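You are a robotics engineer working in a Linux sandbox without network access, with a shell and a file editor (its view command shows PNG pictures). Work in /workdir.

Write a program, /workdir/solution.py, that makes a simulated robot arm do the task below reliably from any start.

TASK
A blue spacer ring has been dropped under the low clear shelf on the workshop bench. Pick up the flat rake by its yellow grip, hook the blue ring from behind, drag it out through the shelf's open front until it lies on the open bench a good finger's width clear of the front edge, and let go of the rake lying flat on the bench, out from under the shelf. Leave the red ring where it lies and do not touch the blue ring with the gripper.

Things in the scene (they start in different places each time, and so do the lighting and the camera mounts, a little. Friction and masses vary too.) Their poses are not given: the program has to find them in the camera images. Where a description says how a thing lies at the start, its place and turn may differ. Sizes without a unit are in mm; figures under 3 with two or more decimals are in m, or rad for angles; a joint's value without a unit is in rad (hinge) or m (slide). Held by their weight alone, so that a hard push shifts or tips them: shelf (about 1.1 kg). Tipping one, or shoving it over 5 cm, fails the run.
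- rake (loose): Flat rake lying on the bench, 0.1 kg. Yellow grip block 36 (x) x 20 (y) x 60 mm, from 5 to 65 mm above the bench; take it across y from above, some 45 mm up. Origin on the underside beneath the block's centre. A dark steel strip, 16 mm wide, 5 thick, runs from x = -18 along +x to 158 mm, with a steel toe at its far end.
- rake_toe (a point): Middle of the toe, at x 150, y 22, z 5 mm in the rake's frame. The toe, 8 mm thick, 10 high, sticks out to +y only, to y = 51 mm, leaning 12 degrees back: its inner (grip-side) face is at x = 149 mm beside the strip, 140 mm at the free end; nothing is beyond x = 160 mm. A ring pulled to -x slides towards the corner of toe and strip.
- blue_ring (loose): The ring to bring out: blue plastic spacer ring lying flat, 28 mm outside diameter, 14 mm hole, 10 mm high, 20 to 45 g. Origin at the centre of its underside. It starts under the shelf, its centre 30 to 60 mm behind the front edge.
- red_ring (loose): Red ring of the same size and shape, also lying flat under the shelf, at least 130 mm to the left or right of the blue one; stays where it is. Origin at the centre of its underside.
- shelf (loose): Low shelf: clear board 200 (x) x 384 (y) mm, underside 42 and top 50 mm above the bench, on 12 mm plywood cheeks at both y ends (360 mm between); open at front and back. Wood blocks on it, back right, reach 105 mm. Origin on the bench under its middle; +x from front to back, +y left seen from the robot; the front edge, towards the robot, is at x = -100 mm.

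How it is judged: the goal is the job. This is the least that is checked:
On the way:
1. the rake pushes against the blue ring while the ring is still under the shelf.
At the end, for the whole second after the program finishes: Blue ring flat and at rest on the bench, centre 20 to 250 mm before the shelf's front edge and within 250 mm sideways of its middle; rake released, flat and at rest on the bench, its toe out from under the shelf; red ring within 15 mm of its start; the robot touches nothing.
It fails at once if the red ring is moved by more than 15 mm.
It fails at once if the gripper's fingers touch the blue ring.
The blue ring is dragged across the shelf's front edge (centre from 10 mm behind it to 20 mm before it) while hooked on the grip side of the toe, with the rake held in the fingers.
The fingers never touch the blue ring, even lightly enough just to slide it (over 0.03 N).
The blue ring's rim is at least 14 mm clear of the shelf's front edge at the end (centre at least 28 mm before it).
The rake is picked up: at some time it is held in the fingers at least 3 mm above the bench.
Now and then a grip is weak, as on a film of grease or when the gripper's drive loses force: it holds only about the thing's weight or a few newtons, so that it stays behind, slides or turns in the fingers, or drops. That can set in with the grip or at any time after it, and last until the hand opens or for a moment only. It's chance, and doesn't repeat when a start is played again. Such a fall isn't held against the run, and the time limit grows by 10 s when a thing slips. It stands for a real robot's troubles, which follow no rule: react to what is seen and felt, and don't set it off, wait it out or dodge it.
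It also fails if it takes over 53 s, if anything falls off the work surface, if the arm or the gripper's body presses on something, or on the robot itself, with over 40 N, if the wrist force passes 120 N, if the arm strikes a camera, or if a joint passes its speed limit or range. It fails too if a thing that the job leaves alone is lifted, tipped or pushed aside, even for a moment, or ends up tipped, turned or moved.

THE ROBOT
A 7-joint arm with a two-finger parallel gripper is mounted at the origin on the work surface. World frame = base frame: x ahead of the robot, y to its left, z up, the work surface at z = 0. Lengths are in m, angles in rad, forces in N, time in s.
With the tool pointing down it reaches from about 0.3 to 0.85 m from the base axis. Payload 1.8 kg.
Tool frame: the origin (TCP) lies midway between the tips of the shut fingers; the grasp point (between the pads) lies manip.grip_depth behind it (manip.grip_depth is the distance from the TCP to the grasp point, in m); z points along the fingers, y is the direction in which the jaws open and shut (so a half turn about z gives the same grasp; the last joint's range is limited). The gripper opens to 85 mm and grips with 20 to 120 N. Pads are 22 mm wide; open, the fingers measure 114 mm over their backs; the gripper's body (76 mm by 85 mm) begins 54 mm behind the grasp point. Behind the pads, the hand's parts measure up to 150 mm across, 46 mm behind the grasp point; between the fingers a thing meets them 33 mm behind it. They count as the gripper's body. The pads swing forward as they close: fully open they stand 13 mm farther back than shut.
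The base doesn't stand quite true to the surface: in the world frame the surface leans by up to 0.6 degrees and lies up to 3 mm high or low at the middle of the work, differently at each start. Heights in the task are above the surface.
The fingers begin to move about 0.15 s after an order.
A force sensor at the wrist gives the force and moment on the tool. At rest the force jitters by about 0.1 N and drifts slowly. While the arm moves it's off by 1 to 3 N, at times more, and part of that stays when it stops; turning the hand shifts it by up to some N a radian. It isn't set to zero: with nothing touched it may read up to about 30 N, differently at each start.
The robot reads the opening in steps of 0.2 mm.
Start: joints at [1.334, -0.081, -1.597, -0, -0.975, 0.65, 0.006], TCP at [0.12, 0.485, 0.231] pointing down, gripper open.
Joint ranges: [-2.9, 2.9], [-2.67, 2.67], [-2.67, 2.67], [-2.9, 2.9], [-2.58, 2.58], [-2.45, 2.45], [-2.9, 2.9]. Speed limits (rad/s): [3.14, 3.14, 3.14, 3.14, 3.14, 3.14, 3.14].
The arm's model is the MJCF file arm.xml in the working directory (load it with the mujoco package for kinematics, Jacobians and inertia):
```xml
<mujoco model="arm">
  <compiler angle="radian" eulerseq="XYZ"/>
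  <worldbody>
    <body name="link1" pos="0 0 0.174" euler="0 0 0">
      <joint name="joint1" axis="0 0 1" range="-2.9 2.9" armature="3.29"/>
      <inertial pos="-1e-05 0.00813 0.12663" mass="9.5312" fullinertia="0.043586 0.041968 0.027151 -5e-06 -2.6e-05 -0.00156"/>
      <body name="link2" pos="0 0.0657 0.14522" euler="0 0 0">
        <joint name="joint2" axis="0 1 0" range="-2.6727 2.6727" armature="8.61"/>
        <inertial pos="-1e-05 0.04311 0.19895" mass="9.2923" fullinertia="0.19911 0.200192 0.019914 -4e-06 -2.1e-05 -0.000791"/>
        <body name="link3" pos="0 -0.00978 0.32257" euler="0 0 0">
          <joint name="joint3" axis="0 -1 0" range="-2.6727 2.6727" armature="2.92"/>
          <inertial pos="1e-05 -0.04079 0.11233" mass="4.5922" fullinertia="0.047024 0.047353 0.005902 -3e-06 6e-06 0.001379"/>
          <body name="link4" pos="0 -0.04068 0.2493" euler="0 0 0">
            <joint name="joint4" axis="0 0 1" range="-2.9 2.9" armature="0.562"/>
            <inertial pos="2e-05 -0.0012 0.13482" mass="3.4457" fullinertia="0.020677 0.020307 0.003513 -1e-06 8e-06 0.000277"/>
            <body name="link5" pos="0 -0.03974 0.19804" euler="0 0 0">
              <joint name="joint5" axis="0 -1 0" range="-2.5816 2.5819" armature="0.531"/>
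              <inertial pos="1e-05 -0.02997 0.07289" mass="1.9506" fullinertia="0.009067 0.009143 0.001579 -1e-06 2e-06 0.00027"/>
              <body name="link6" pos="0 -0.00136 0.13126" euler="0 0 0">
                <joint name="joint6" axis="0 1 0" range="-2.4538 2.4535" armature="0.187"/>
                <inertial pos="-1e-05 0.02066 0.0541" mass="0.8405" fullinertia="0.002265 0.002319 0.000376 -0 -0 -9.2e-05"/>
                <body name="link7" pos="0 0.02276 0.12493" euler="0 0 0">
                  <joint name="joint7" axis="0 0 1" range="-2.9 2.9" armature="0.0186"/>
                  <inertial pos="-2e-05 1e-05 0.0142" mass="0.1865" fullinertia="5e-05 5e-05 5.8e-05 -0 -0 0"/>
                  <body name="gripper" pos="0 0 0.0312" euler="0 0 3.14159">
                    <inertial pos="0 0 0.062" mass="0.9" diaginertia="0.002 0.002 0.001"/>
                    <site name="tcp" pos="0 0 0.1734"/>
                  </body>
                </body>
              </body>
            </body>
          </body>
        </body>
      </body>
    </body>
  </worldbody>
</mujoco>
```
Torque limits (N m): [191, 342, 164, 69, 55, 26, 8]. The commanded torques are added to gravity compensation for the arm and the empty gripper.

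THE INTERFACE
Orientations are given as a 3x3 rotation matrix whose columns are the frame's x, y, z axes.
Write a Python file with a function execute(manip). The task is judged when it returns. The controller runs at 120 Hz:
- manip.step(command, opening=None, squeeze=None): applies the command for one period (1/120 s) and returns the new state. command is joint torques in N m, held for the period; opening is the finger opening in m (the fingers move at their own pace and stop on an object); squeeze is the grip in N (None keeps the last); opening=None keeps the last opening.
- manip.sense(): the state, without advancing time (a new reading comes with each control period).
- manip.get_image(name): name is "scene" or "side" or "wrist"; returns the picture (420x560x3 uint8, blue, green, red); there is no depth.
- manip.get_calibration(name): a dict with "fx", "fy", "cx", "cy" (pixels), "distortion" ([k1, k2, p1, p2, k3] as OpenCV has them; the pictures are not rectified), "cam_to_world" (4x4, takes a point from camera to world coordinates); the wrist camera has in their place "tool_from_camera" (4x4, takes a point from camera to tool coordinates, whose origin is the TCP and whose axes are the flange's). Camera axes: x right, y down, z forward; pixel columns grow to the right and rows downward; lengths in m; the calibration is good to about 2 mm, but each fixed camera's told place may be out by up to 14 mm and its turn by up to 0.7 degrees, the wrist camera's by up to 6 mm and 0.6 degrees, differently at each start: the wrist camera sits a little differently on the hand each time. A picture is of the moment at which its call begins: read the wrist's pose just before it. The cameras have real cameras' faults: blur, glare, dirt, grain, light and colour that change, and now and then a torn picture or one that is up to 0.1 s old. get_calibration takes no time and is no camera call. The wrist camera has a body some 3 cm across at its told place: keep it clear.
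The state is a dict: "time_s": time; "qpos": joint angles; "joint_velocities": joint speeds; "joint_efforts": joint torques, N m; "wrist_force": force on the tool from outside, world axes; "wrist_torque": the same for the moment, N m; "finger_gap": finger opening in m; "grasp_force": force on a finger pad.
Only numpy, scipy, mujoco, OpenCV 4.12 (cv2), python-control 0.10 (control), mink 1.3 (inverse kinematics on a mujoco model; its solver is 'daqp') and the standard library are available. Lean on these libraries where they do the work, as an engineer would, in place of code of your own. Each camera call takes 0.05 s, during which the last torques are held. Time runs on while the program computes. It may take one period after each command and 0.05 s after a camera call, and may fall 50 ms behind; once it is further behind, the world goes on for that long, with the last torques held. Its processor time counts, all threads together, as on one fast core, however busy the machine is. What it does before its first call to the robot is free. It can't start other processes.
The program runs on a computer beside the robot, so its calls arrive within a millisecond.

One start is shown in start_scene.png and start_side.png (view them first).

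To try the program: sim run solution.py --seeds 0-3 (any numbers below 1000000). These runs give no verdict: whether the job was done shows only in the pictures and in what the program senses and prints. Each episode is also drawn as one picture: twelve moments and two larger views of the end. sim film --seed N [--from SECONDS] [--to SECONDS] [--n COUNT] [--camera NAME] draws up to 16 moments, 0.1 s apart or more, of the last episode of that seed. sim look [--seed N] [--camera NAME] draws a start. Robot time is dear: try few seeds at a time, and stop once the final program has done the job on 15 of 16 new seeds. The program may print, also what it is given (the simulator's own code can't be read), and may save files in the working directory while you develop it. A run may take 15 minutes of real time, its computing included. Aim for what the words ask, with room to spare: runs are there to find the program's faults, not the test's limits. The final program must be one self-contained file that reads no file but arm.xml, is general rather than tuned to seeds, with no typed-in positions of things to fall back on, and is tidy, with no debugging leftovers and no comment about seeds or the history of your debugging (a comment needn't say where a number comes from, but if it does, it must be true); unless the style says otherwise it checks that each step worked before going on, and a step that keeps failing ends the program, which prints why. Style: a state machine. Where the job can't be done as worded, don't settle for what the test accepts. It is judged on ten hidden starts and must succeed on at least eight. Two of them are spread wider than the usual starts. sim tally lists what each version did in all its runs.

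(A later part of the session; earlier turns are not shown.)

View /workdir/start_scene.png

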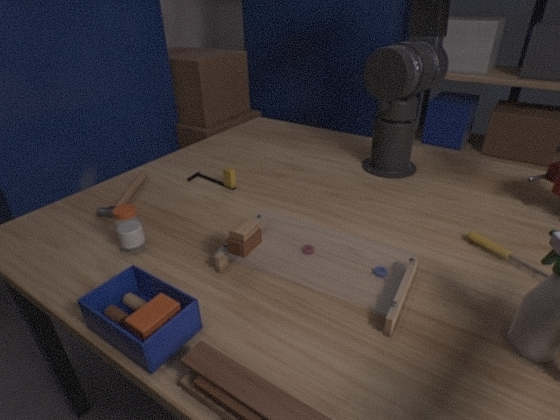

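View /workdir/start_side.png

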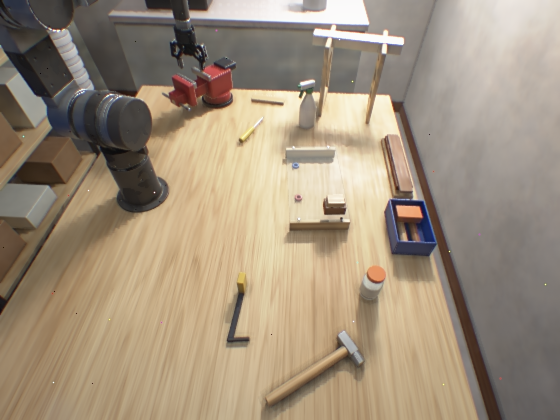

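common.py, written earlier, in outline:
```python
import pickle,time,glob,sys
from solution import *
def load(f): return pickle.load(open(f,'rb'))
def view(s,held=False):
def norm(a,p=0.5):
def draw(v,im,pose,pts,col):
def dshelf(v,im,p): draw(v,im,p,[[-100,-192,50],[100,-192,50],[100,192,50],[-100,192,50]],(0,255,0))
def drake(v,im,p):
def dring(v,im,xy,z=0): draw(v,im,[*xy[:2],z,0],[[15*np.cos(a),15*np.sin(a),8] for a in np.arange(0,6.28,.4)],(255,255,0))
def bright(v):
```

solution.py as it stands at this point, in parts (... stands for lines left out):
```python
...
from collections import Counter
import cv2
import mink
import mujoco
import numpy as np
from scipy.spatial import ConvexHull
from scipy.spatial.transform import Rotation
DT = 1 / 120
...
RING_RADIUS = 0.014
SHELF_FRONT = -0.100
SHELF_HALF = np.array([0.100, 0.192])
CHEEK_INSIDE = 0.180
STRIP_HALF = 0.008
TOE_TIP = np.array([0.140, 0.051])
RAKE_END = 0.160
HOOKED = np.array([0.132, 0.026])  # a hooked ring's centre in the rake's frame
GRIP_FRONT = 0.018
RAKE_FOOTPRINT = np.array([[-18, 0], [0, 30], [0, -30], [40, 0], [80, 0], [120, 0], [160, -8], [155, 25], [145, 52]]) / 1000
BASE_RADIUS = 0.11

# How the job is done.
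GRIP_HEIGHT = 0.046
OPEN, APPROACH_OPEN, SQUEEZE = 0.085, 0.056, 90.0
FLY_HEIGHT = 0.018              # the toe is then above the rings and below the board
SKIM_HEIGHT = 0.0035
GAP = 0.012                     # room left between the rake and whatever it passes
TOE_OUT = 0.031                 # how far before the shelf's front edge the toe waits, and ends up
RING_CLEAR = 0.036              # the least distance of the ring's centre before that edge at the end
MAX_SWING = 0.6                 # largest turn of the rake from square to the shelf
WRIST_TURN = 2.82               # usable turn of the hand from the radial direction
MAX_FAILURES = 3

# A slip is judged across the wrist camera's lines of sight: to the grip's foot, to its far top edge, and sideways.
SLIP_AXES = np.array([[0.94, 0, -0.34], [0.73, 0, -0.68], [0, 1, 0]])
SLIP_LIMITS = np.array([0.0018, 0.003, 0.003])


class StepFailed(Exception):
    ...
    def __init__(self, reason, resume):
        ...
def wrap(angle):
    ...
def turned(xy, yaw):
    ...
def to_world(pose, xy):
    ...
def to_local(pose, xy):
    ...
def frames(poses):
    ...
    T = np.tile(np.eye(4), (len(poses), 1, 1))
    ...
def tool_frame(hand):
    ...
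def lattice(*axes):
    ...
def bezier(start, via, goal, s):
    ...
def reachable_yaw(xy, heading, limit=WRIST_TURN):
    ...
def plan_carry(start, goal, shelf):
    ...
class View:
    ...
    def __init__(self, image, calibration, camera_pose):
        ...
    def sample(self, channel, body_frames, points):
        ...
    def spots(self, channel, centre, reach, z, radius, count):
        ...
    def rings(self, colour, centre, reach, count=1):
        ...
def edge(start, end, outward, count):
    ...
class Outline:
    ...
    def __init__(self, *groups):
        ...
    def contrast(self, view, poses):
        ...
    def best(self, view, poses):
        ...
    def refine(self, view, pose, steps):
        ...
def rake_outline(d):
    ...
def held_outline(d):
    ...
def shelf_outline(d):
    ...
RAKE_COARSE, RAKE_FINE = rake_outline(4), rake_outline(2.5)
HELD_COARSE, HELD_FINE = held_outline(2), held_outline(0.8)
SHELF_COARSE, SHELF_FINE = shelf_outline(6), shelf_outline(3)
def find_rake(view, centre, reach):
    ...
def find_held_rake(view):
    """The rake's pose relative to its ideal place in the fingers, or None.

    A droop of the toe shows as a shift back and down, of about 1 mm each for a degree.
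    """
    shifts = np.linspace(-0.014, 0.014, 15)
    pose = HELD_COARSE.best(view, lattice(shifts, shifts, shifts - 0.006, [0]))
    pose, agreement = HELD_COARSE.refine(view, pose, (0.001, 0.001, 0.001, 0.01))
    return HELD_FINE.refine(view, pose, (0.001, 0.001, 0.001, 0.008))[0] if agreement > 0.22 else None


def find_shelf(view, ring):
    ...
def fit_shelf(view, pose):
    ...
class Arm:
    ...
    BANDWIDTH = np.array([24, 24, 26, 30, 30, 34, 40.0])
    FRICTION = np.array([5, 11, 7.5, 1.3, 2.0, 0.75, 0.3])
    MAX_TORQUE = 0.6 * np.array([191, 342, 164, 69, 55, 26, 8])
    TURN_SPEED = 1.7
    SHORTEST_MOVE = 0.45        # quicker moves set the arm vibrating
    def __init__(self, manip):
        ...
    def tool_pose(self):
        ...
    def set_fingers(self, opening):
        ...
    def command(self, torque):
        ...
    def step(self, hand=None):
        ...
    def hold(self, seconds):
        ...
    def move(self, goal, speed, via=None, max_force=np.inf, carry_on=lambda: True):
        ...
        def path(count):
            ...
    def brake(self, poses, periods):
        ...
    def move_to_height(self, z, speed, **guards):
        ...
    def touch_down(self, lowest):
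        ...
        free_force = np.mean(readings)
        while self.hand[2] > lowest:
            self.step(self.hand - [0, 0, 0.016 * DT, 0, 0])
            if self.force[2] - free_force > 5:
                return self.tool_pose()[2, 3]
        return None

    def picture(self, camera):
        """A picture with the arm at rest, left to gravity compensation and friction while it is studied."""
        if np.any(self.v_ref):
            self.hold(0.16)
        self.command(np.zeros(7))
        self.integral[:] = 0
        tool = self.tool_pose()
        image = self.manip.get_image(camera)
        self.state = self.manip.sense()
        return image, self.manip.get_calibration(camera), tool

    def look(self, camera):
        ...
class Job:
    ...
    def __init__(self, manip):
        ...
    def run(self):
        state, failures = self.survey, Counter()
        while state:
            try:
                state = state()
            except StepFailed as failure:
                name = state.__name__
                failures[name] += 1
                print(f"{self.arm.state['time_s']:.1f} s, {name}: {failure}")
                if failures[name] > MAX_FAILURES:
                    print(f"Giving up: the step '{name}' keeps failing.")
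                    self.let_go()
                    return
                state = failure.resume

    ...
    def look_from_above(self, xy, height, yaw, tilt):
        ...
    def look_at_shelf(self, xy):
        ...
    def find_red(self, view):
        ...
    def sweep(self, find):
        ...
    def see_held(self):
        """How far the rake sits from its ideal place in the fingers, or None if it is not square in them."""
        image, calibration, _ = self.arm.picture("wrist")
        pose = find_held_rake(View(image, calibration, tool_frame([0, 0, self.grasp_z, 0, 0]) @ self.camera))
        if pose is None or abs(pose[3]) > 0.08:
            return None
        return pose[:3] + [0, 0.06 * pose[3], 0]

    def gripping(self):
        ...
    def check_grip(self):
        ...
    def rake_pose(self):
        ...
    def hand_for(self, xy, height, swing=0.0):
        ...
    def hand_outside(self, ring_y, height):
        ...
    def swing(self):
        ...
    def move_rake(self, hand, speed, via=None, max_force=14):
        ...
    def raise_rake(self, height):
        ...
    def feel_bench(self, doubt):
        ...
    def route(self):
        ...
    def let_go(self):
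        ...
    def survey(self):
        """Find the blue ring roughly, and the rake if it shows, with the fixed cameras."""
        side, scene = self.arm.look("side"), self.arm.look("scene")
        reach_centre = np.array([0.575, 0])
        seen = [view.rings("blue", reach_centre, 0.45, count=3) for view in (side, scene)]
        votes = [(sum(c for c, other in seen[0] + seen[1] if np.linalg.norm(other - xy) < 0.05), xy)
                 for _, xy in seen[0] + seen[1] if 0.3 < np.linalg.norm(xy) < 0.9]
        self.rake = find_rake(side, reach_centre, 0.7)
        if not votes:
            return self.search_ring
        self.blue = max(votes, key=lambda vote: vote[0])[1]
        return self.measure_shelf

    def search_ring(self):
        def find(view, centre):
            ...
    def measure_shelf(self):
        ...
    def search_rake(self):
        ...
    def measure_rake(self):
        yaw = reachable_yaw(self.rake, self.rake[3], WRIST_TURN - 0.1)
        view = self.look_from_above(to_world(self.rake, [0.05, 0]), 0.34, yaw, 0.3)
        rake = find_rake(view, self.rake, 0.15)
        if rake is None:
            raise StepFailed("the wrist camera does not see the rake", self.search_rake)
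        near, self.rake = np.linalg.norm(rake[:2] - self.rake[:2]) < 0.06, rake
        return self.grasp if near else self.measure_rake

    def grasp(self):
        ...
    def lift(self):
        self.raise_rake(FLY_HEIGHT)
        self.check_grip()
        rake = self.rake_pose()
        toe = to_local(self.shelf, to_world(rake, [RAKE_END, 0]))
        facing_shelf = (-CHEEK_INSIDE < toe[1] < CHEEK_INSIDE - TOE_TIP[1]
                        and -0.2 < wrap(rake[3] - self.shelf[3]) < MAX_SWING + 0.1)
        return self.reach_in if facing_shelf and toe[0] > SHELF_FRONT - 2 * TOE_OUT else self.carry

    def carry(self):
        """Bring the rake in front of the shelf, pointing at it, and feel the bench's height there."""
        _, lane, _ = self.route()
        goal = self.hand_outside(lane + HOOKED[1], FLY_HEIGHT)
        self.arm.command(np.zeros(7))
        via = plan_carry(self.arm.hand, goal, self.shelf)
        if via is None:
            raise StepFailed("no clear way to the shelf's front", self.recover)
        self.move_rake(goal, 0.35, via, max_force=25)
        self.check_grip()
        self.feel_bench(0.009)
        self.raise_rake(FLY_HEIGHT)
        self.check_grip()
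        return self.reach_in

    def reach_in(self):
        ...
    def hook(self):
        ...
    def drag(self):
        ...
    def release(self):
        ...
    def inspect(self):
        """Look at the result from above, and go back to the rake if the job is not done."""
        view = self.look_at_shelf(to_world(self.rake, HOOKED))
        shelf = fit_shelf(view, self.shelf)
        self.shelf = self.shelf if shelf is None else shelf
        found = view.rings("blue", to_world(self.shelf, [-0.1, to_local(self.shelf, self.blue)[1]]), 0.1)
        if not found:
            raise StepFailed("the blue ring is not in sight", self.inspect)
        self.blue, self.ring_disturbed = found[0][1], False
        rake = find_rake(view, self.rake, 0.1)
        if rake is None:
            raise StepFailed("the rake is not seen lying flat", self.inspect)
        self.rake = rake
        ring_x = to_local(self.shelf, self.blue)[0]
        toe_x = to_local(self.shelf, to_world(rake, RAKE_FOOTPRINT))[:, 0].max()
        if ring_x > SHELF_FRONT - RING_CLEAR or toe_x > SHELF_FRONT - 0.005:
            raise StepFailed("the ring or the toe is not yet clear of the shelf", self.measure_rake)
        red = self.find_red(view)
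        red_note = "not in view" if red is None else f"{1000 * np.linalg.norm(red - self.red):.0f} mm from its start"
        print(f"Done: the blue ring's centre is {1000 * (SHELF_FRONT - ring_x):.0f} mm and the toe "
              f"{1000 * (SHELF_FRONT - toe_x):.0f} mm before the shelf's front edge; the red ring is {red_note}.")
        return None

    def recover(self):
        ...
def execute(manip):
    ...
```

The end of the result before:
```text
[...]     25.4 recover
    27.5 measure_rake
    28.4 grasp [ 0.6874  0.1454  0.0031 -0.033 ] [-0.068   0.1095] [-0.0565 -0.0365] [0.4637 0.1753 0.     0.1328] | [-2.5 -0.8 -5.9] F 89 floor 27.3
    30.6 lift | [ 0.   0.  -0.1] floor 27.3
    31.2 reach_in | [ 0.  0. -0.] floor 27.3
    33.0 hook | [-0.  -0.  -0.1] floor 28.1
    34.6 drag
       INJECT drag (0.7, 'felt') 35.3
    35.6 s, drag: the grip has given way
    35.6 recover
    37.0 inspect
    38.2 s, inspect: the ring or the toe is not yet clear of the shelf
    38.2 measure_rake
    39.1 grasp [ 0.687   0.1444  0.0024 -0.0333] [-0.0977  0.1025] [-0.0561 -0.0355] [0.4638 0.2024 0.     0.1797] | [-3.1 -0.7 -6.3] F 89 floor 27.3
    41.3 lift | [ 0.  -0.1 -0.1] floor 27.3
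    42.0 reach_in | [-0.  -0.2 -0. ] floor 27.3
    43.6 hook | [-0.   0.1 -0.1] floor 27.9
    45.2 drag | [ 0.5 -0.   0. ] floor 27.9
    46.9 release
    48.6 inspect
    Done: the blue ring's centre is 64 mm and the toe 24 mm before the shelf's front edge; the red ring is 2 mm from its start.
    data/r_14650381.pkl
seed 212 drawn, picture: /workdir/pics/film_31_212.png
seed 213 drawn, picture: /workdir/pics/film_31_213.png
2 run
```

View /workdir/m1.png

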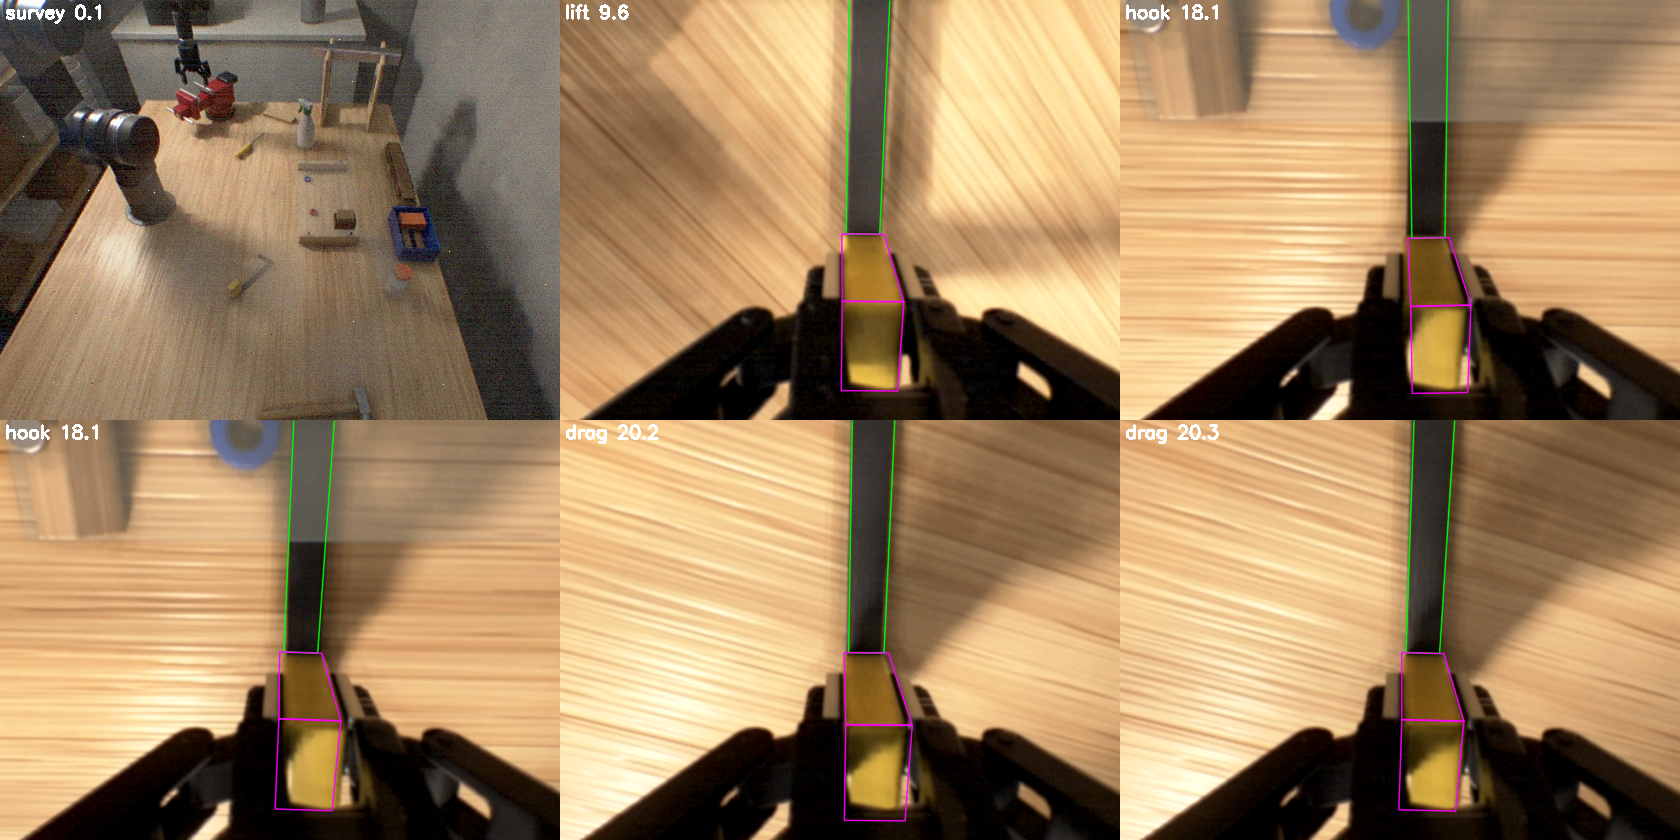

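```bash
cd /workdir; python - <<'EOF'
s=open('solution.py').read()
def rep(a,b):
    global s
    assert a in s,a
    s=s.replace(a,b)
rep('''        near, self.rake = np.linalg.norm(rake[:2] - self.rake[:2]) < 0.06, rake
        return self.grasp if near else self.measure_rake
''','''        off_centre, self.rake = np.linalg.norm(rake[:2] - self.rake[:2]), rake
        if off_centre > 0.07:
            raise StepFailed("the rake lies too far aside to be measured well", self.measure_rake)
        return self.grasp
''')
rep('''        self.check_grip()
        return self.release
''','''        self.check_grip()
        hooked = to_world(self.rake_pose(), HOOKED)
        for _, xy in self.arm.look("side").rings("blue", (self.blue + hooked) / 2, 0.09):
            if np.linalg.norm(xy - self.blue) < 0.5 * np.linalg.norm(xy - hooked):
                raise StepFailed("the ring has stayed behind", self.recover)
        return self.release
''')
rep('''        found = view.rings("blue", to_world(self.shelf, [-0.1, to_local(self.shelf, self.blue)[1]]), 0.1)
''','''        found = view.rings("blue", to_world(self.shelf, [SHELF_FRONT, to_local(self.shelf, self.blue)[1]]), 0.12)
''')
rep('''        image, calibration, _ = self.arm.picture("wrist")
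''','''        image, calibration, _ = self.arm.picture("wrist")
''')
rep('''        reach_centre = np.array([0.575, 0])
''','')
rep("reach_centre","WORKSPACE_CENTRE")
rep('''BASE_RADIUS = 0.11
''','''
# The robot.
BASE_RADIUS = 0.11
WORKSPACE_CENTRE = np.array([0.575, 0])  # straight ahead, midway through the arm's reach
WRIST_TURN = 2.82               # usable turn of the hand from the radial direction
''')
rep('''WRIST_TURN = 2.82               # usable turn of the hand from the radial direction
MAX_FAILURES''','MAX_FAILURES')
rep('''RAKE_FOOTPRINT = np.array([[-18, 0], [0, 30], [0, -30], [40, 0], [80, 0], [120, 0], [160, -8], [155, 25], [145, 52]]) / 1000
''','''RAKE_FOOTPRINT = np.array([[-18, 0], [0, 30], [0, -30], [40, 0], [80, 0], [120, 0],  # with the fingers on it
                           [160, -8], [155, 25], [145, 52]]) / 1000
''')
rep('''        self.arm.command(np.zeros(7))
''','''        self.arm.rest()
''')
rep('''    def picture(self, camera):
        """A picture with the arm at rest, left to gravity compensation and friction while it is studied."""
        if np.any(self.v_ref):
            self.hold(0.16)
        self.command(np.zeros(7))
        self.integral[:] = 0
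''','''    def rest(self):
        """Settle, then leave the arm to gravity compensation and friction while the program computes."""
        if np.any(self.v_ref):
            self.hold(0.16)
        self.command(np.zeros(7))
        self.integral[:] = 0

    def picture(self, camera):
        self.rest()
''')
rep('''"""The rake's pose relative to its ideal place in the fingers, or None.

    A droop of the toe shows as a shift back and down, of about 1 mm each for a degree.
    """''','''"""The rake's pose relative to its ideal place in the fingers, or None. A droop shows as a shift back and down."""''')
rep('''        return pose[:3] + [0, 0.06 * pose[3], 0]''','''        return pose[:3] + [0, 0.06 * pose[3], 0]  # y is taken at the middle of the strip's visible part''')
open('solution.py','w').write(s)
EOF
sed -n 1,62p solution.py; sed -n '/^class Job/,$p' solution.py; awk 'length>125' solution.py; python -m pyflakes solution.py 2>&1 | head -3
```

```text
"""Rake the blue ring out from under the clear shelf.

A state machine (class Job) drives the arm (class Arm) from what the cameras show (View, Outline).
Poses of things are (x, y, z, yaw); the hand's pose is its TCP's (x, y, z, yaw, tilt), where yaw is the
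direction of the wrist camera's side of the hand and tilt swings the fingers towards that side.
"""
from collections import Counter

import cv2
import mink
import mujoco
import numpy as np
from scipy.spatial import ConvexHull
from scipy.spatial.transform import Rotation

DT = 1 / 120

# Sizes of the things, in their own frames.
RING_RADIUS = 0.014
SHELF_FRONT = -0.100
SHELF_HALF = np.array([0.100, 0.192])
CHEEK_INSIDE = 0.180
STRIP_HALF = 0.008
TOE_TIP = np.array([0.140, 0.051])
RAKE_END = 0.160
HOOKED = np.array([0.132, 0.026])  # a hooked ring's centre in the rake's frame
GRIP_FRONT = 0.018
RAKE_FOOTPRINT = np.array([[-18, 0], [0, 30], [0, -30], [40, 0], [80, 0], [120, 0],  # with the fingers on it
                           [160, -8], [155, 25], [145, 52]]) / 1000

# The robot.
BASE_RADIUS = 0.11
WORKSPACE_CENTRE = np.array([0.575, 0])  # straight ahead, midway through the arm's reach
WRIST_TURN = 2.82               # usable turn of the hand from the radial direction

# How the job is done.
GRIP_HEIGHT = 0.046
OPEN, APPROACH_OPEN, SQUEEZE = 0.085, 0.056, 90.0
FLY_HEIGHT = 0.018              # the toe is then above the rings and below the board
SKIM_HEIGHT = 0.0035
GAP = 0.012                     # room left between the rake and whatever it passes
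TOE_OUT = 0.031                 # how far before the shelf's front edge the toe waits, and ends up
RING_CLEAR = 0.036              # the least distance of the ring's centre before that edge at the end
MAX_SWING = 0.6                 # largest turn of the rake from square to the shelf
MAX_FAILURES = 3

# A slip is judged across the wrist camera's lines of sight: to the grip's foot, to its far top edge, and sideways.
SLIP_AXES = np.array([[0.94, 0, -0.34], [0.73, 0, -0.68], [0, 1, 0]])
SLIP_LIMITS = np.array([0.0018, 0.003, 0.003])


class StepFailed(Exception):
    """A step did not work; the job goes on from the state `resume`."""

    def __init__(self, reason, resume):
        super().__init__(reason)
        self.resume = resume


# ---------------------------------------------------------------- geometry

def wrap(angle):
class Job:
    """Each state is a method that does one step, checks it, and returns the next state."""

    def __init__(self, manip):
        self.arm = Arm(manip)
        self.grasp_z = GRIP_HEIGHT - manip.grip_depth
        self.camera = np.asarray(manip.get_calibration("wrist")["tool_from_camera"])
        self.shelf = self.blue = self.red = self.rake = None
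        self.held = None            # the rake's place in the fingers, as seen when it was gripped
        self.floor = self.grasp_z   # the TCP's height at which the held rake lies on the bench
        self.ring_disturbed = False

    def run(self):
        state, failures = self.survey, Counter()
        while state:
            try:
                state = state()
            except StepFailed as failure:
                name = state.__name__
                failures[name] += 1
                print(f"{self.arm.state['time_s']:.1f} s, {name}: {failure}")
                if failures[name] > MAX_FAILURES:
                    print(f"Giving up: the step '{name}' keeps failing.")
                    self.let_go()
                    return
                state = failure.resume

    # -- helpers

    def look_from_above(self, xy, height, yaw, tilt):
        """Bring the wrist camera to a height over xy and take a picture."""
        hand = np.array([0, 0, 0, yaw, tilt])
        hand[:3] = [*xy, height] - (tool_frame(hand) @ self.camera)[:3, 3]
        self.arm.move(hand, 0.7)
        return self.arm.look("wrist")

    def look_at_shelf(self, xy):
        return self.look_from_above(xy - [0.07, 0], 0.47, 0.0, 0.45)

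    def find_red(self, view):
        """The red ring, looked for along the front half of the shelf."""
        found = view.rings("red", to_world(self.shelf, [-0.04, 0]), 0.18, count=4)
        return next((xy for _, xy in found if np.all(np.abs(to_local(self.shelf, xy) - [-0.04, 0]) < [0.06, 0.17])), None)

    def sweep(self, find):
        """Search the bench with the wrist camera, along an arc, until `find` returns something."""
        for bearing in (0.0, -0.7, 0.4):
            view = self.look_from_above(turned([0.42, 0], bearing), 0.52, bearing, 0.4)
            found = find(view, turned([0.55, 0], bearing))
            if found is not None:
                return found
        return None

    def see_held(self):
        """How far the rake sits from its ideal place in the fingers, or None if it is not square in them."""
        image, calibration, _ = self.arm.picture("wrist")
        pose = find_held_rake(View(image, calibration, tool_frame([0, 0, self.grasp_z, 0, 0]) @ self.camera))
        if pose is None or abs(pose[3]) > 0.08:
            return None
        return pose[:3] + [0, 0.06 * pose[3], 0]  # y is taken at the middle of the strip's visible part

    def gripping(self):
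        state = self.arm.state
        return 0.016 < state["finger_gap"] < 0.024 and state["grasp_force"] > 0.5 * SQUEEZE

    def check_grip(self):
        """Fails if the rake has slid or drooped in the fingers in two pictures running."""
        for _ in range(2):
            seen = self.see_held() if self.gripping() else None
            if seen is not None and np.all(np.abs(SLIP_AXES @ (seen - self.held)) < SLIP_LIMITS):
                return
        raise StepFailed("the grip has weakened or the rake has slipped in it", self.recover)

    def rake_pose(self):
        """Where the held rake is."""
        return np.array([*to_world(self.arm.hand, self.held[:2]), 0, self.arm.hand[3]])

    def hand_for(self, xy, height, swing=0.0):
        """The hand's pose that puts the rake at xy, turned by swing, in the shelf's frame."""
        origin = to_world(self.shelf, xy - turned(self.held[:2], swing))
        return np.array([*origin, self.floor + height, self.shelf[3] + swing, 0])

    def hand_outside(self, ring_y, height):
        """The hand's pose that has the toe before the shelf and the hook's corner at the shelf's y = ring_y."""
        swing = self.swing()
        x = SHELF_FRONT - TOE_OUT - turned(RAKE_FOOTPRINT, swing)[:, 0].max()
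        return self.hand_for(np.array([x, ring_y - turned(HOOKED, swing)[1]]), height, swing)

    def swing(self):
        """The turn that points the rake's grip at the robot's base, and so away from the bench's clutter.

        It is never clockwise, for the ring would then slide off the toe's free end.
        """
        return np.clip(np.arctan2(self.blue[1], self.blue[0]) - self.shelf[3], 0, MAX_SWING)

    def move_rake(self, hand, speed, via=None, max_force=14):
        if not self.arm.move(hand, speed, via, max_force, self.gripping):
            raise StepFailed("the rake met something" if self.gripping() else "the grip has given way", self.recover)

    def raise_rake(self, height):
        self.move_rake([*self.arm.hand[:2], self.floor + height, *self.arm.hand[3:]], 0.1, max_force=np.inf)

    def feel_bench(self, doubt):
        """Set the rake down on the bench, which is within `doubt` of the height last known."""
        if self.arm.hand[2] > self.floor + doubt + 0.001:
            self.arm.move_to_height(self.floor + doubt, 0.1, max_force=8)
        floor = self.arm.touch_down(self.floor - doubt)
        if floor is None:
            raise StepFailed("the rake did not meet the bench", self.recover)
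        self.floor = floor

    def route(self):
        """In the shelf's frame: the x behind the ring, the y of the way in, and the y at which to drag."""
        ring_x, ring_y = to_local(self.shelf, self.blue)
        depth = min(ring_x + RING_RADIUS + GAP - TOE_TIP[0], SHELF_FRONT - GRIP_FRONT - GAP)
        right, left = -CHEEK_INSIDE + STRIP_HALF + GAP, CHEEK_INSIDE - TOE_TIP[1] - GAP
        red_y = to_local(self.shelf, self.red)[1]
        if red_y < ring_y:
            right = max(right, red_y + RING_RADIUS + STRIP_HALF + GAP)
        lane = np.clip(ring_y - RING_RADIUS - GAP - TOE_TIP[1], right, left)
        hook = np.clip(ring_y - HOOKED[1], right, left)
        return depth, lane, hook

    def let_go(self):
        """Lower the rake if it is in the air, open the fingers and rise clear of its grip."""
        arm = self.arm
        if arm.hand[2] < 0.1:
            if self.held is not None and arm.state["finger_gap"] > 0.016 and arm.hand[2] > self.floor + 0.001:
                if arm.hand[2] < self.floor + 0.008 or arm.move_to_height(self.floor + 0.006, 0.04, max_force=6):
                    arm.touch_down(self.floor - 0.002)
            arm.set_fingers(APPROACH_OPEN)
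            for _ in range(120):
                arm.step()
                if arm.state["finger_gap"] > 0.045:
                    break
            arm.move_to_height(0.1, 0.4)
        arm.set_fingers(OPEN)
        self.held = None

    # -- states

    def survey(self):
        """Find the blue ring roughly, and the rake if it shows, with the fixed cameras."""
        side, scene = self.arm.look("side"), self.arm.look("scene")
        seen = [view.rings("blue", WORKSPACE_CENTRE, 0.45, count=3) for view in (side, scene)]
        votes = [(sum(c for c, other in seen[0] + seen[1] if np.linalg.norm(other - xy) < 0.05), xy)
                 for _, xy in seen[0] + seen[1] if 0.3 < np.linalg.norm(xy) < 0.9]
        self.rake = find_rake(side, WORKSPACE_CENTRE, 0.7)
        if not votes:
            return self.search_ring
        self.blue = max(votes, key=lambda vote: vote[0])[1]
        return self.measure_shelf

    def search_ring(self):
        def find(view, centre):
            return next((xy for contrast, xy in view.rings("blue", centre, 0.3) if contrast > 0.15), None)

        self.blue = self.sweep(find)
        if self.blue is None:
            raise StepFailed("no blue ring in sight", self.search_ring)
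        return self.measure_shelf

    def measure_shelf(self):
        """Measure the blue ring from above it, then the shelf and the red ring from above the shelf."""
        view = self.look_at_shelf(self.blue - [0, 0.02])
        found = view.rings("blue", self.blue, 0.06)
        if not found:
            raise StepFailed("the wrist camera does not see the blue ring", self.search_ring)
        self.blue = found[0][1]
        shelf = find_shelf(view, self.blue)
        aim = self.blue * [1, 0.7] if shelf is None else np.array([self.blue[0], shelf[1]])
        view = self.look_at_shelf(aim)
        self.shelf = find_shelf(view, self.blue)
        if self.shelf is None:
            raise StepFailed("the shelf's outline is not clear", self.measure_shelf)
        self.red = self.find_red(view)
        if self.red is None:
            raise StepFailed("the red ring is not in sight", self.measure_shelf)
        return self.search_rake if self.rake is None else self.measure_rake

    def search_rake(self):
        self.rake = self.sweep(lambda view, centre: find_rake(view, centre, 0.35))
        if self.rake is None:
            raise StepFailed("no rake lying flat in sight", self.search_rake)
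        return self.measure_rake

    def measure_rake(self):
        yaw = reachable_yaw(self.rake, self.rake[3], WRIST_TURN - 0.1)
        view = self.look_from_above(to_world(self.rake, [0.05, 0]), 0.34, yaw, 0.3)
        rake = find_rake(view, self.rake, 0.15)
        if rake is None:
            raise StepFailed("the wrist camera does not see the rake", self.search_rake)
        off_centre, self.rake = np.linalg.norm(rake[:2] - self.rake[:2]), rake
        if off_centre > 0.07:
            raise StepFailed("the rake lies too far aside to be measured well", self.measure_rake)
        return self.grasp

    def grasp(self):
        """Take the grip from above. At a heading just beyond the wrist's range, the jaws turn the rake."""
        arm = self.arm
        self.floor = self.grasp_z
        arm.set_fingers(APPROACH_OPEN)
        arm.move([*self.rake[:2], 0.09, reachable_yaw(self.rake, self.rake[3]), 0], 0.4)
        if not arm.move_to_height(self.grasp_z, 0.15, max_force=12):
            raise StepFailed("the fingers met something on the way down", self.recover)
        arm.set_fingers(0.0)
        for _ in range(120):
            arm.step()
            if arm.state["finger_gap"] < 0.016 or self.gripping():
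                break
        arm.hold(0.2)
        self.held = self.see_held() if self.gripping() else None
        if self.held is None:
            raise StepFailed("the rake is not firm and square in the fingers", self.recover)
        return self.lift

    def lift(self):
        self.raise_rake(FLY_HEIGHT)
        self.check_grip()
        rake = self.rake_pose()
        toe = to_local(self.shelf, to_world(rake, [RAKE_END, 0]))
        facing_shelf = (-CHEEK_INSIDE < toe[1] < CHEEK_INSIDE - TOE_TIP[1]
                        and -0.2 < wrap(rake[3] - self.shelf[3]) < MAX_SWING + 0.1)
        return self.reach_in if facing_shelf and toe[0] > SHELF_FRONT - 2 * TOE_OUT else self.carry

    def carry(self):
        """Bring the rake in front of the shelf, pointing at it, and feel the bench's height there."""
        _, lane, _ = self.route()
        goal = self.hand_outside(lane + HOOKED[1], FLY_HEIGHT)
        self.arm.rest()
        via = plan_carry(self.arm.hand, goal, self.shelf)
        if via is None:
            raise StepFailed("no clear way to the shelf's front", self.recover)
        self.move_rake(goal, 0.35, via, max_force=25)
        self.check_grip()
        self.feel_bench(0.009)
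        self.raise_rake(FLY_HEIGHT)
        self.check_grip()
        return self.reach_in

    def reach_in(self):
        """Pass the toe by the ring's right, or over the ring where a cheek leaves no room, and lower it."""
        depth, lane, _ = self.route()
        self.ring_disturbed = True
        self.move_rake(self.hand_for(np.array([depth, lane]), FLY_HEIGHT), 0.16)
        self.check_grip()
        expected = self.floor
        self.feel_bench(0.006)
        if self.floor > expected + 0.005:
            self.floor = expected
            raise StepFailed("the rake came down on something", self.recover)
        return self.hook

    def hook(self):
        """Slide the toe sideways behind the ring."""
        depth, _, hook = self.route()
        self.raise_rake(SKIM_HEIGHT)
        self.move_rake(self.hand_for(np.array([depth, hook]), SKIM_HEIGHT), 0.1)
        self.check_grip()
        return self.drag

    def drag(self):
        """Pull the ring out, letting it follow the rake's swing."""
        ring_x, _ = to_local(self.shelf, self.blue)
        _, _, hook = self.route()
        veer = (ring_x - SHELF_FRONT + 0.05) * np.tan(self.swing() / 2)
        self.move_rake(self.hand_outside(hook + HOOKED[1] - veer, SKIM_HEIGHT), 0.12)
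        self.check_grip()
        hooked = to_world(self.rake_pose(), HOOKED)
        for _, xy in self.arm.look("side").rings("blue", (self.blue + hooked) / 2, 0.09):
            if np.linalg.norm(xy - self.blue) < 0.5 * np.linalg.norm(xy - hooked):
                raise StepFailed("the ring has stayed behind", self.recover)
        return self.release

    def release(self):
        """Ease the rake off the ring, lay it on the bench and let go."""
        self.move_rake([*to_world(self.arm.hand, [0.004, -0.004]), *self.arm.hand[2:]], 0.05)
        self.feel_bench(SKIM_HEIGHT)
        self.rake = self.rake_pose()
        self.let_go()
        return self.inspect

    def inspect(self):
        """Look at the result from above, and go back to the rake if the job is not done."""
        view = self.look_at_shelf(to_world(self.rake, HOOKED))
        shelf = fit_shelf(view, self.shelf)
        self.shelf = self.shelf if shelf is None else shelf
        found = view.rings("blue", to_world(self.shelf, [SHELF_FRONT, to_local(self.shelf, self.blue)[1]]), 0.12)
        if not found:
            raise StepFailed("the blue ring is not in sight", self.inspect)
        self.blue, self.ring_disturbed = found[0][1], False
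        rake = find_rake(view, self.rake, 0.1)
        if rake is None:
            raise StepFailed("the rake is not seen lying flat", self.inspect)
        self.rake = rake
        ring_x = to_local(self.shelf, self.blue)[0]
        toe_x = to_local(self.shelf, to_world(rake, RAKE_FOOTPRINT))[:, 0].max()
        if ring_x > SHELF_FRONT - RING_CLEAR or toe_x > SHELF_FRONT - 0.005:
            raise StepFailed("the ring or the toe is not yet clear of the shelf", self.measure_rake)
        red = self.find_red(view)
        red_note = "not in view" if red is None else f"{1000 * np.linalg.norm(red - self.red):.0f} mm from its start"
        print(f"Done: the blue ring's centre is {1000 * (SHELF_FRONT - ring_x):.0f} mm and the toe "
              f"{1000 * (SHELF_FRONT - toe_x):.0f} mm before the shelf's front edge; the red ring is {red_note}.")
        return None

    def recover(self):
        """Put the rake down, open the hand and look afresh."""
        if self.held is not None:
            self.rake = self.rake_pose()
        self.let_go()
        return self.inspect if self.ring_disturbed else self.measure_rake


def execute(manip):
    cv2.setNumThreads(1)
    Job(manip).run()
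```

```bash
cd /workdir; python - <<'EOF'
s=open('solution.py').read()
def rep(a,b):
    global s
    assert a in s,a
    s=s.replace(a,b)
rep('''        red_y = to_local(self.shelf, self.red)[1]
        if red_y < ring_y:
            right = max(right, red_y + RING_RADIUS + STRIP_HALF + GAP)
''','')
rep('''        """In the shelf's frame: the x behind the ring, the y of the way in, and the y at which to drag."""
''','''        """In the shelf's frame: the x behind the ring, the y of the way in, and the y at which to drag.

        The way in reaches 85 mm to the blue ring's right, so it clears a red ring 130 mm or more aside.
        """
''')
rep('''        if self.red is None:
            raise StepFailed("the red ring is not in sight", self.measure_shelf)
''','')
rep('''outline is not clear", self.measure_shelf)''','''outline is not clear", self.search_ring)''')
rep('''        rake = find_rake(view, self.rake, 0.1)
        if rake is None:
            raise StepFailed("the rake is not seen lying flat", self.inspect)
        self.rake = rake
        ring_x = to_local(self.shelf, self.blue)[0]
        toe_x = to_local(self.shelf, to_world(rake, RAKE_FOOTPRINT))[:, 0].max()
        if ring_x > SHELF_FRONT - RING_CLEAR or toe_x > SHELF_FRONT - 0.005:
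            raise StepFailed("the ring or the toe is not yet clear of the shelf", self.measure_rake)
        red = self.find_red(view)
        red_note = "not in view" if red is None else f"{1000 * np.linalg.norm(red - self.red):.0f} mm from its start"
        print(f"Done: the blue ring's centre is {1000 * (SHELF_FRONT - ring_x):.0f} mm and the toe "
              f"{1000 * (SHELF_FRONT - toe_x):.0f} mm before the shelf's front edge; the red ring is {red_note}.")
        return None
''','''        ring_out = SHELF_FRONT - to_local(self.shelf, self.blue)[0]
        rake = find_rake(view, self.rake, 0.15)
        if rake is None:
            raise StepFailed("the rake is not seen lying flat", self.inspect if ring_out > RING_CLEAR else self.search_rake)
        self.rake = rake
        toe_out = SHELF_FRONT - to_local(self.shelf, to_world(rake, RAKE_FOOTPRINT))[:, 0].max()
        if ring_out < RING_CLEAR or toe_out < 0.005:
            raise StepFailed("the ring or the toe is not yet clear of the shelf", self.measure_rake)
        print(f"Done: the blue ring's centre is {1000 * ring_out:.0f} mm and the toe {1000 * toe_out:.0f} mm "
              "before the shelf's front edge.")
        red = self.find_red(view)
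        if red is not None and self.red is not None:
            print(f"The red ring is seen {1000 * np.linalg.norm(red - self.red):.0f} mm from its start.")
        return None
''')
rep('''        return next((xy for _, xy in found if np.all(np.abs(to_local(self.shelf, xy) - [-0.04, 0]) < [0.06, 0.17])), None)
''','''        under_shelf = [xy for _, xy in found if np.all(np.abs(to_local(self.shelf, xy) - [-0.04, 0]) < [0.06, 0.17])]
        return under_shelf[0] if under_shelf else None
''')
open('solution.py','w').write(s)
EOF
python - <<'EOF'
from common import *
for f in sorted(glob.glob('data/r_*')):
  S=load(f)['shots']
  ss=[s for s in S if s[2]=='search_rake'][:1]
  for s in ss: print('sweep',[(round(c,2),x) for c,x in view(s).rings('blue',np.array([.55,0]),.3,3)])
  print(f,[[(round(c,2),x.round(2)) for c,x in view(s).rings('blue',WORKSPACE_CENTRE,.45,3)] for s in S[:2]])
EOF
sim run solution.py --seeds 300-307
```

```text
data/r_13951431.pkl [[(0.26, array([0.68, 0.12]))], [(0.29, array([0.67, 0.11]))]]
data/r_13959862.pkl [[(0.4, array([0.66, 0.01]))], [(0.33, array([0.68, 0.03]))]]
data/r_14038498.pkl [[(0.26, array([0.68, 0.12]))], [(0.29, array([0.67, 0.11]))]]
data/r_14039044.pkl [[(0.4, array([0.66, 0.01]))], [(0.33, array([0.68, 0.03]))]]
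data/r_14053113.pkl [[(0.29, array([0.66, 0.02])), (0.08, array([1.02, 0.02]))], [(0.22, array([0.66, 0.01]))]]
data/r_14063487.pkl [[(0.14, array([0.63, 0.31]))], [(0.18, array([0.62, 0.31]))]]
data/r_14416355.pkl [[], [(0.31, array([0.62, 0.18]))]]
sweep [(0.38, array([0.564, 0.19 ]))]
data/r_14418079.pkl [[(0.21, array([0.57, 0.21]))], [(0.3, array([0.58, 0.2 ]))]]
data/r_14418804.pkl [[(0.34, array([ 0.63, -0.01]))], [(0.29, array([0.64, 0.  ]))]]
data/r_14419001.pkl [[(0.17, array([0.61, 0.33]))], [(0.21, array([0.6 , 0.32]))]]
data/r_14489142.pkl [[(0.3, array([0.62, 0.04]))], [(0.26, array([0.61, 0.03]))]]
data/r_14489411.pkl [[(0.31, array([ 0.64, -0.05])), (0.07, array([ 1.  , -0.08]))], [(0.25, array([ 0.65, -0.07]))]]
data/r_14489555.pkl [[(0.19, array([0.6 , 0.16]))], [(0.26, array([0.59, 0.14]))]]
data/r_14489624.pkl [[(0.27, array([0.6, 0. ])), (0.12, array([1.02, 0.02]))], [(0.26, array([ 0.61, -0.01]))]]
data/r_14509737.pkl [[], [(0.21, array([0.57, 0.11]))]]
data/r_14510664.pkl [[(0.3, array([ 0.61, -0.07]))], [(0.29, array([ 0.61, -0.06]))]]
sweep [(0.49, array([0.596, 0.174]))]
data/r_14512881.pkl [[(0.26, array([0.58, 0.17]))], [(0.22, array([0.57, 0.16]))]]
data/r_14518019.pkl [[(0.27, array([0.63, 0.21]))], [(0.26, array([0.63, 0.2 ]))]]
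data/r_14589017.pkl [[(0.29, array([0.54, 0.04]))], [(0.22, array([0.55, 0.02]))]]
sweep [(0.44, array([0.634, 0.236]))]
data/r_14593975.pkl [[], [(0.24, array([0.63, 0.23]))]]
data/r_14641644.pkl [[(0.26, array([0.58, 0.1 ]))], [(0.26, array([0.56, 0.12]))]]
data/r_14650381.pkl [[(0.22, array([0.61, 0.24]))], [(0.31, array([0.64, 0.26]))]]
seed 300: ran (26.84 s, 0.57 s of it while the program computed)
  peaks (forces smoothed over 0.04 s; joint_speed as a share of its limit): {'wrist_N': 5.63, 'joint_speed': 0.7}
  printed:
    Done: the blue ring's centre is 54 mm and the toe 20 mm before the shelf's front edge.
seed 301: ran (30.28 s, 0.7 s of it while the program computed)
  peaks (forces smoothed over 0.04 s; joint_speed as a share of its limit): {'wrist_N': 7.61, 'joint_speed': 0.71}
  printed:
    13.5 s, carry: the grip has weakened or the rake has slipped in it
    Done: the blue ring's centre is 55 mm and the toe 20 mm before the shelf's front edge.
    The red ring is seen 1 mm from its start.
seed 302: ran (23.88 s, 0.58 s of it while the program computed)
  peaks (forces smoothed over 0.04 s; joint_speed as a share of its limit): {'wrist_N': 6.41, 'joint_speed': 0.74}
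  printed:
    Done: the blue ring's centre is 66 mm and the toe 19 mm before the shelf's front edge.
    The red ring is seen 1 mm from its start.
seed 303: ran (21.38 s, 0.62 s of it while the program computed)
  peaks (forces smoothed over 0.04 s; joint_speed as a share of its limit): {'wrist_N': 7.72, 'joint_speed': 0.54}
  printed:
    Done: the blue ring's centre is 58 mm and the toe 18 mm before the shelf's front edge.
    The red ring is seen 2 mm from its start.
seed 304: ran (21.57 s, 0.72 s of it while the program computed)
  peaks (forces smoothed over 0.04 s; joint_speed as a share of its limit): {'wrist_N': 7.44, 'joint_speed': 0.7}
  printed:
    Done: the blue ring's centre is 60 mm and the toe 20 mm before the shelf's front edge.
    The red ring is seen 1 mm from its start.
seed 305: ran (30.58 s, 0.73 s of it while the program computed)
  peaks (forces smoothed over 0.04 s; joint_speed as a share of its limit): {'wrist_N': 5.65, 'joint_speed': 0.57}
  printed:
    8.8 s, lift: the grip has weakened or the rake has slipped in it
    Done: the blue ring's centre is 58 mm and the toe 17 mm before the shelf's front edge.
    The red ring is seen 2 mm from its start.
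seed 306: ran (25.1 s, 0.64 s of it while the program computed)
  peaks (forces smoothed over 0.04 s; joint_speed as a share of its limit): {'wrist_N': 7.15, 'joint_speed': 0.54}
  printed:
    Done: the blue ring's centre is 53 mm and the toe 18 mm before the shelf's front edge.
    The red ring is seen 2 mm from its start.
seed 307: stopped at 53.00 s: out of time (53.0 s, 1.7 s of it while the program computed)
  peaks (forces smoothed over 0.04 s; joint_speed as a share of its limit): {'wrist_N': 9.24, 'joint_speed': 0.71}
  printed:
    12.1 s, carry: the grip has weakened or the rake has slipped in it
    22.2 s, hook: the grip has weakened or the rake has slipped in it
    24.6 s, inspect: the ring or the toe is not yet clear of the shelf
    28.5 s, lift: the grip has weakened or the rake has slipped in it
    33.4 s, grasp: the rake is not firm and square in the fingers
    37.3 s, grasp: the rake is not firm and square in the fingers
    41.2 s, grasp: the rake is not firm and square in the fingers
    49.1 s, hook: the grip has weakened or the rake has slipped in it
    51.5 s, inspect: the ring or the toe is not yet clear of the shelf
seed 300 drawn, picture: /workdir/pics/film_39_300.png
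seed 301 drawn, picture: /workdir/pics/film_39_301.png
seed 302 drawn, picture: /workdir/pics/film_39_302.png
seed 303 drawn, picture: /workdir/pics/film_39_303.png
seed 304 drawn, picture: /workdir/pics/film_39_304.png
seed 305 drawn, picture: /workdir/pics/film_39_305.png
seed 306 drawn, picture: /workdir/pics/film_39_306.png
seed 307 drawn, picture: /workdir/pics/film_39_307.png
8 run
```

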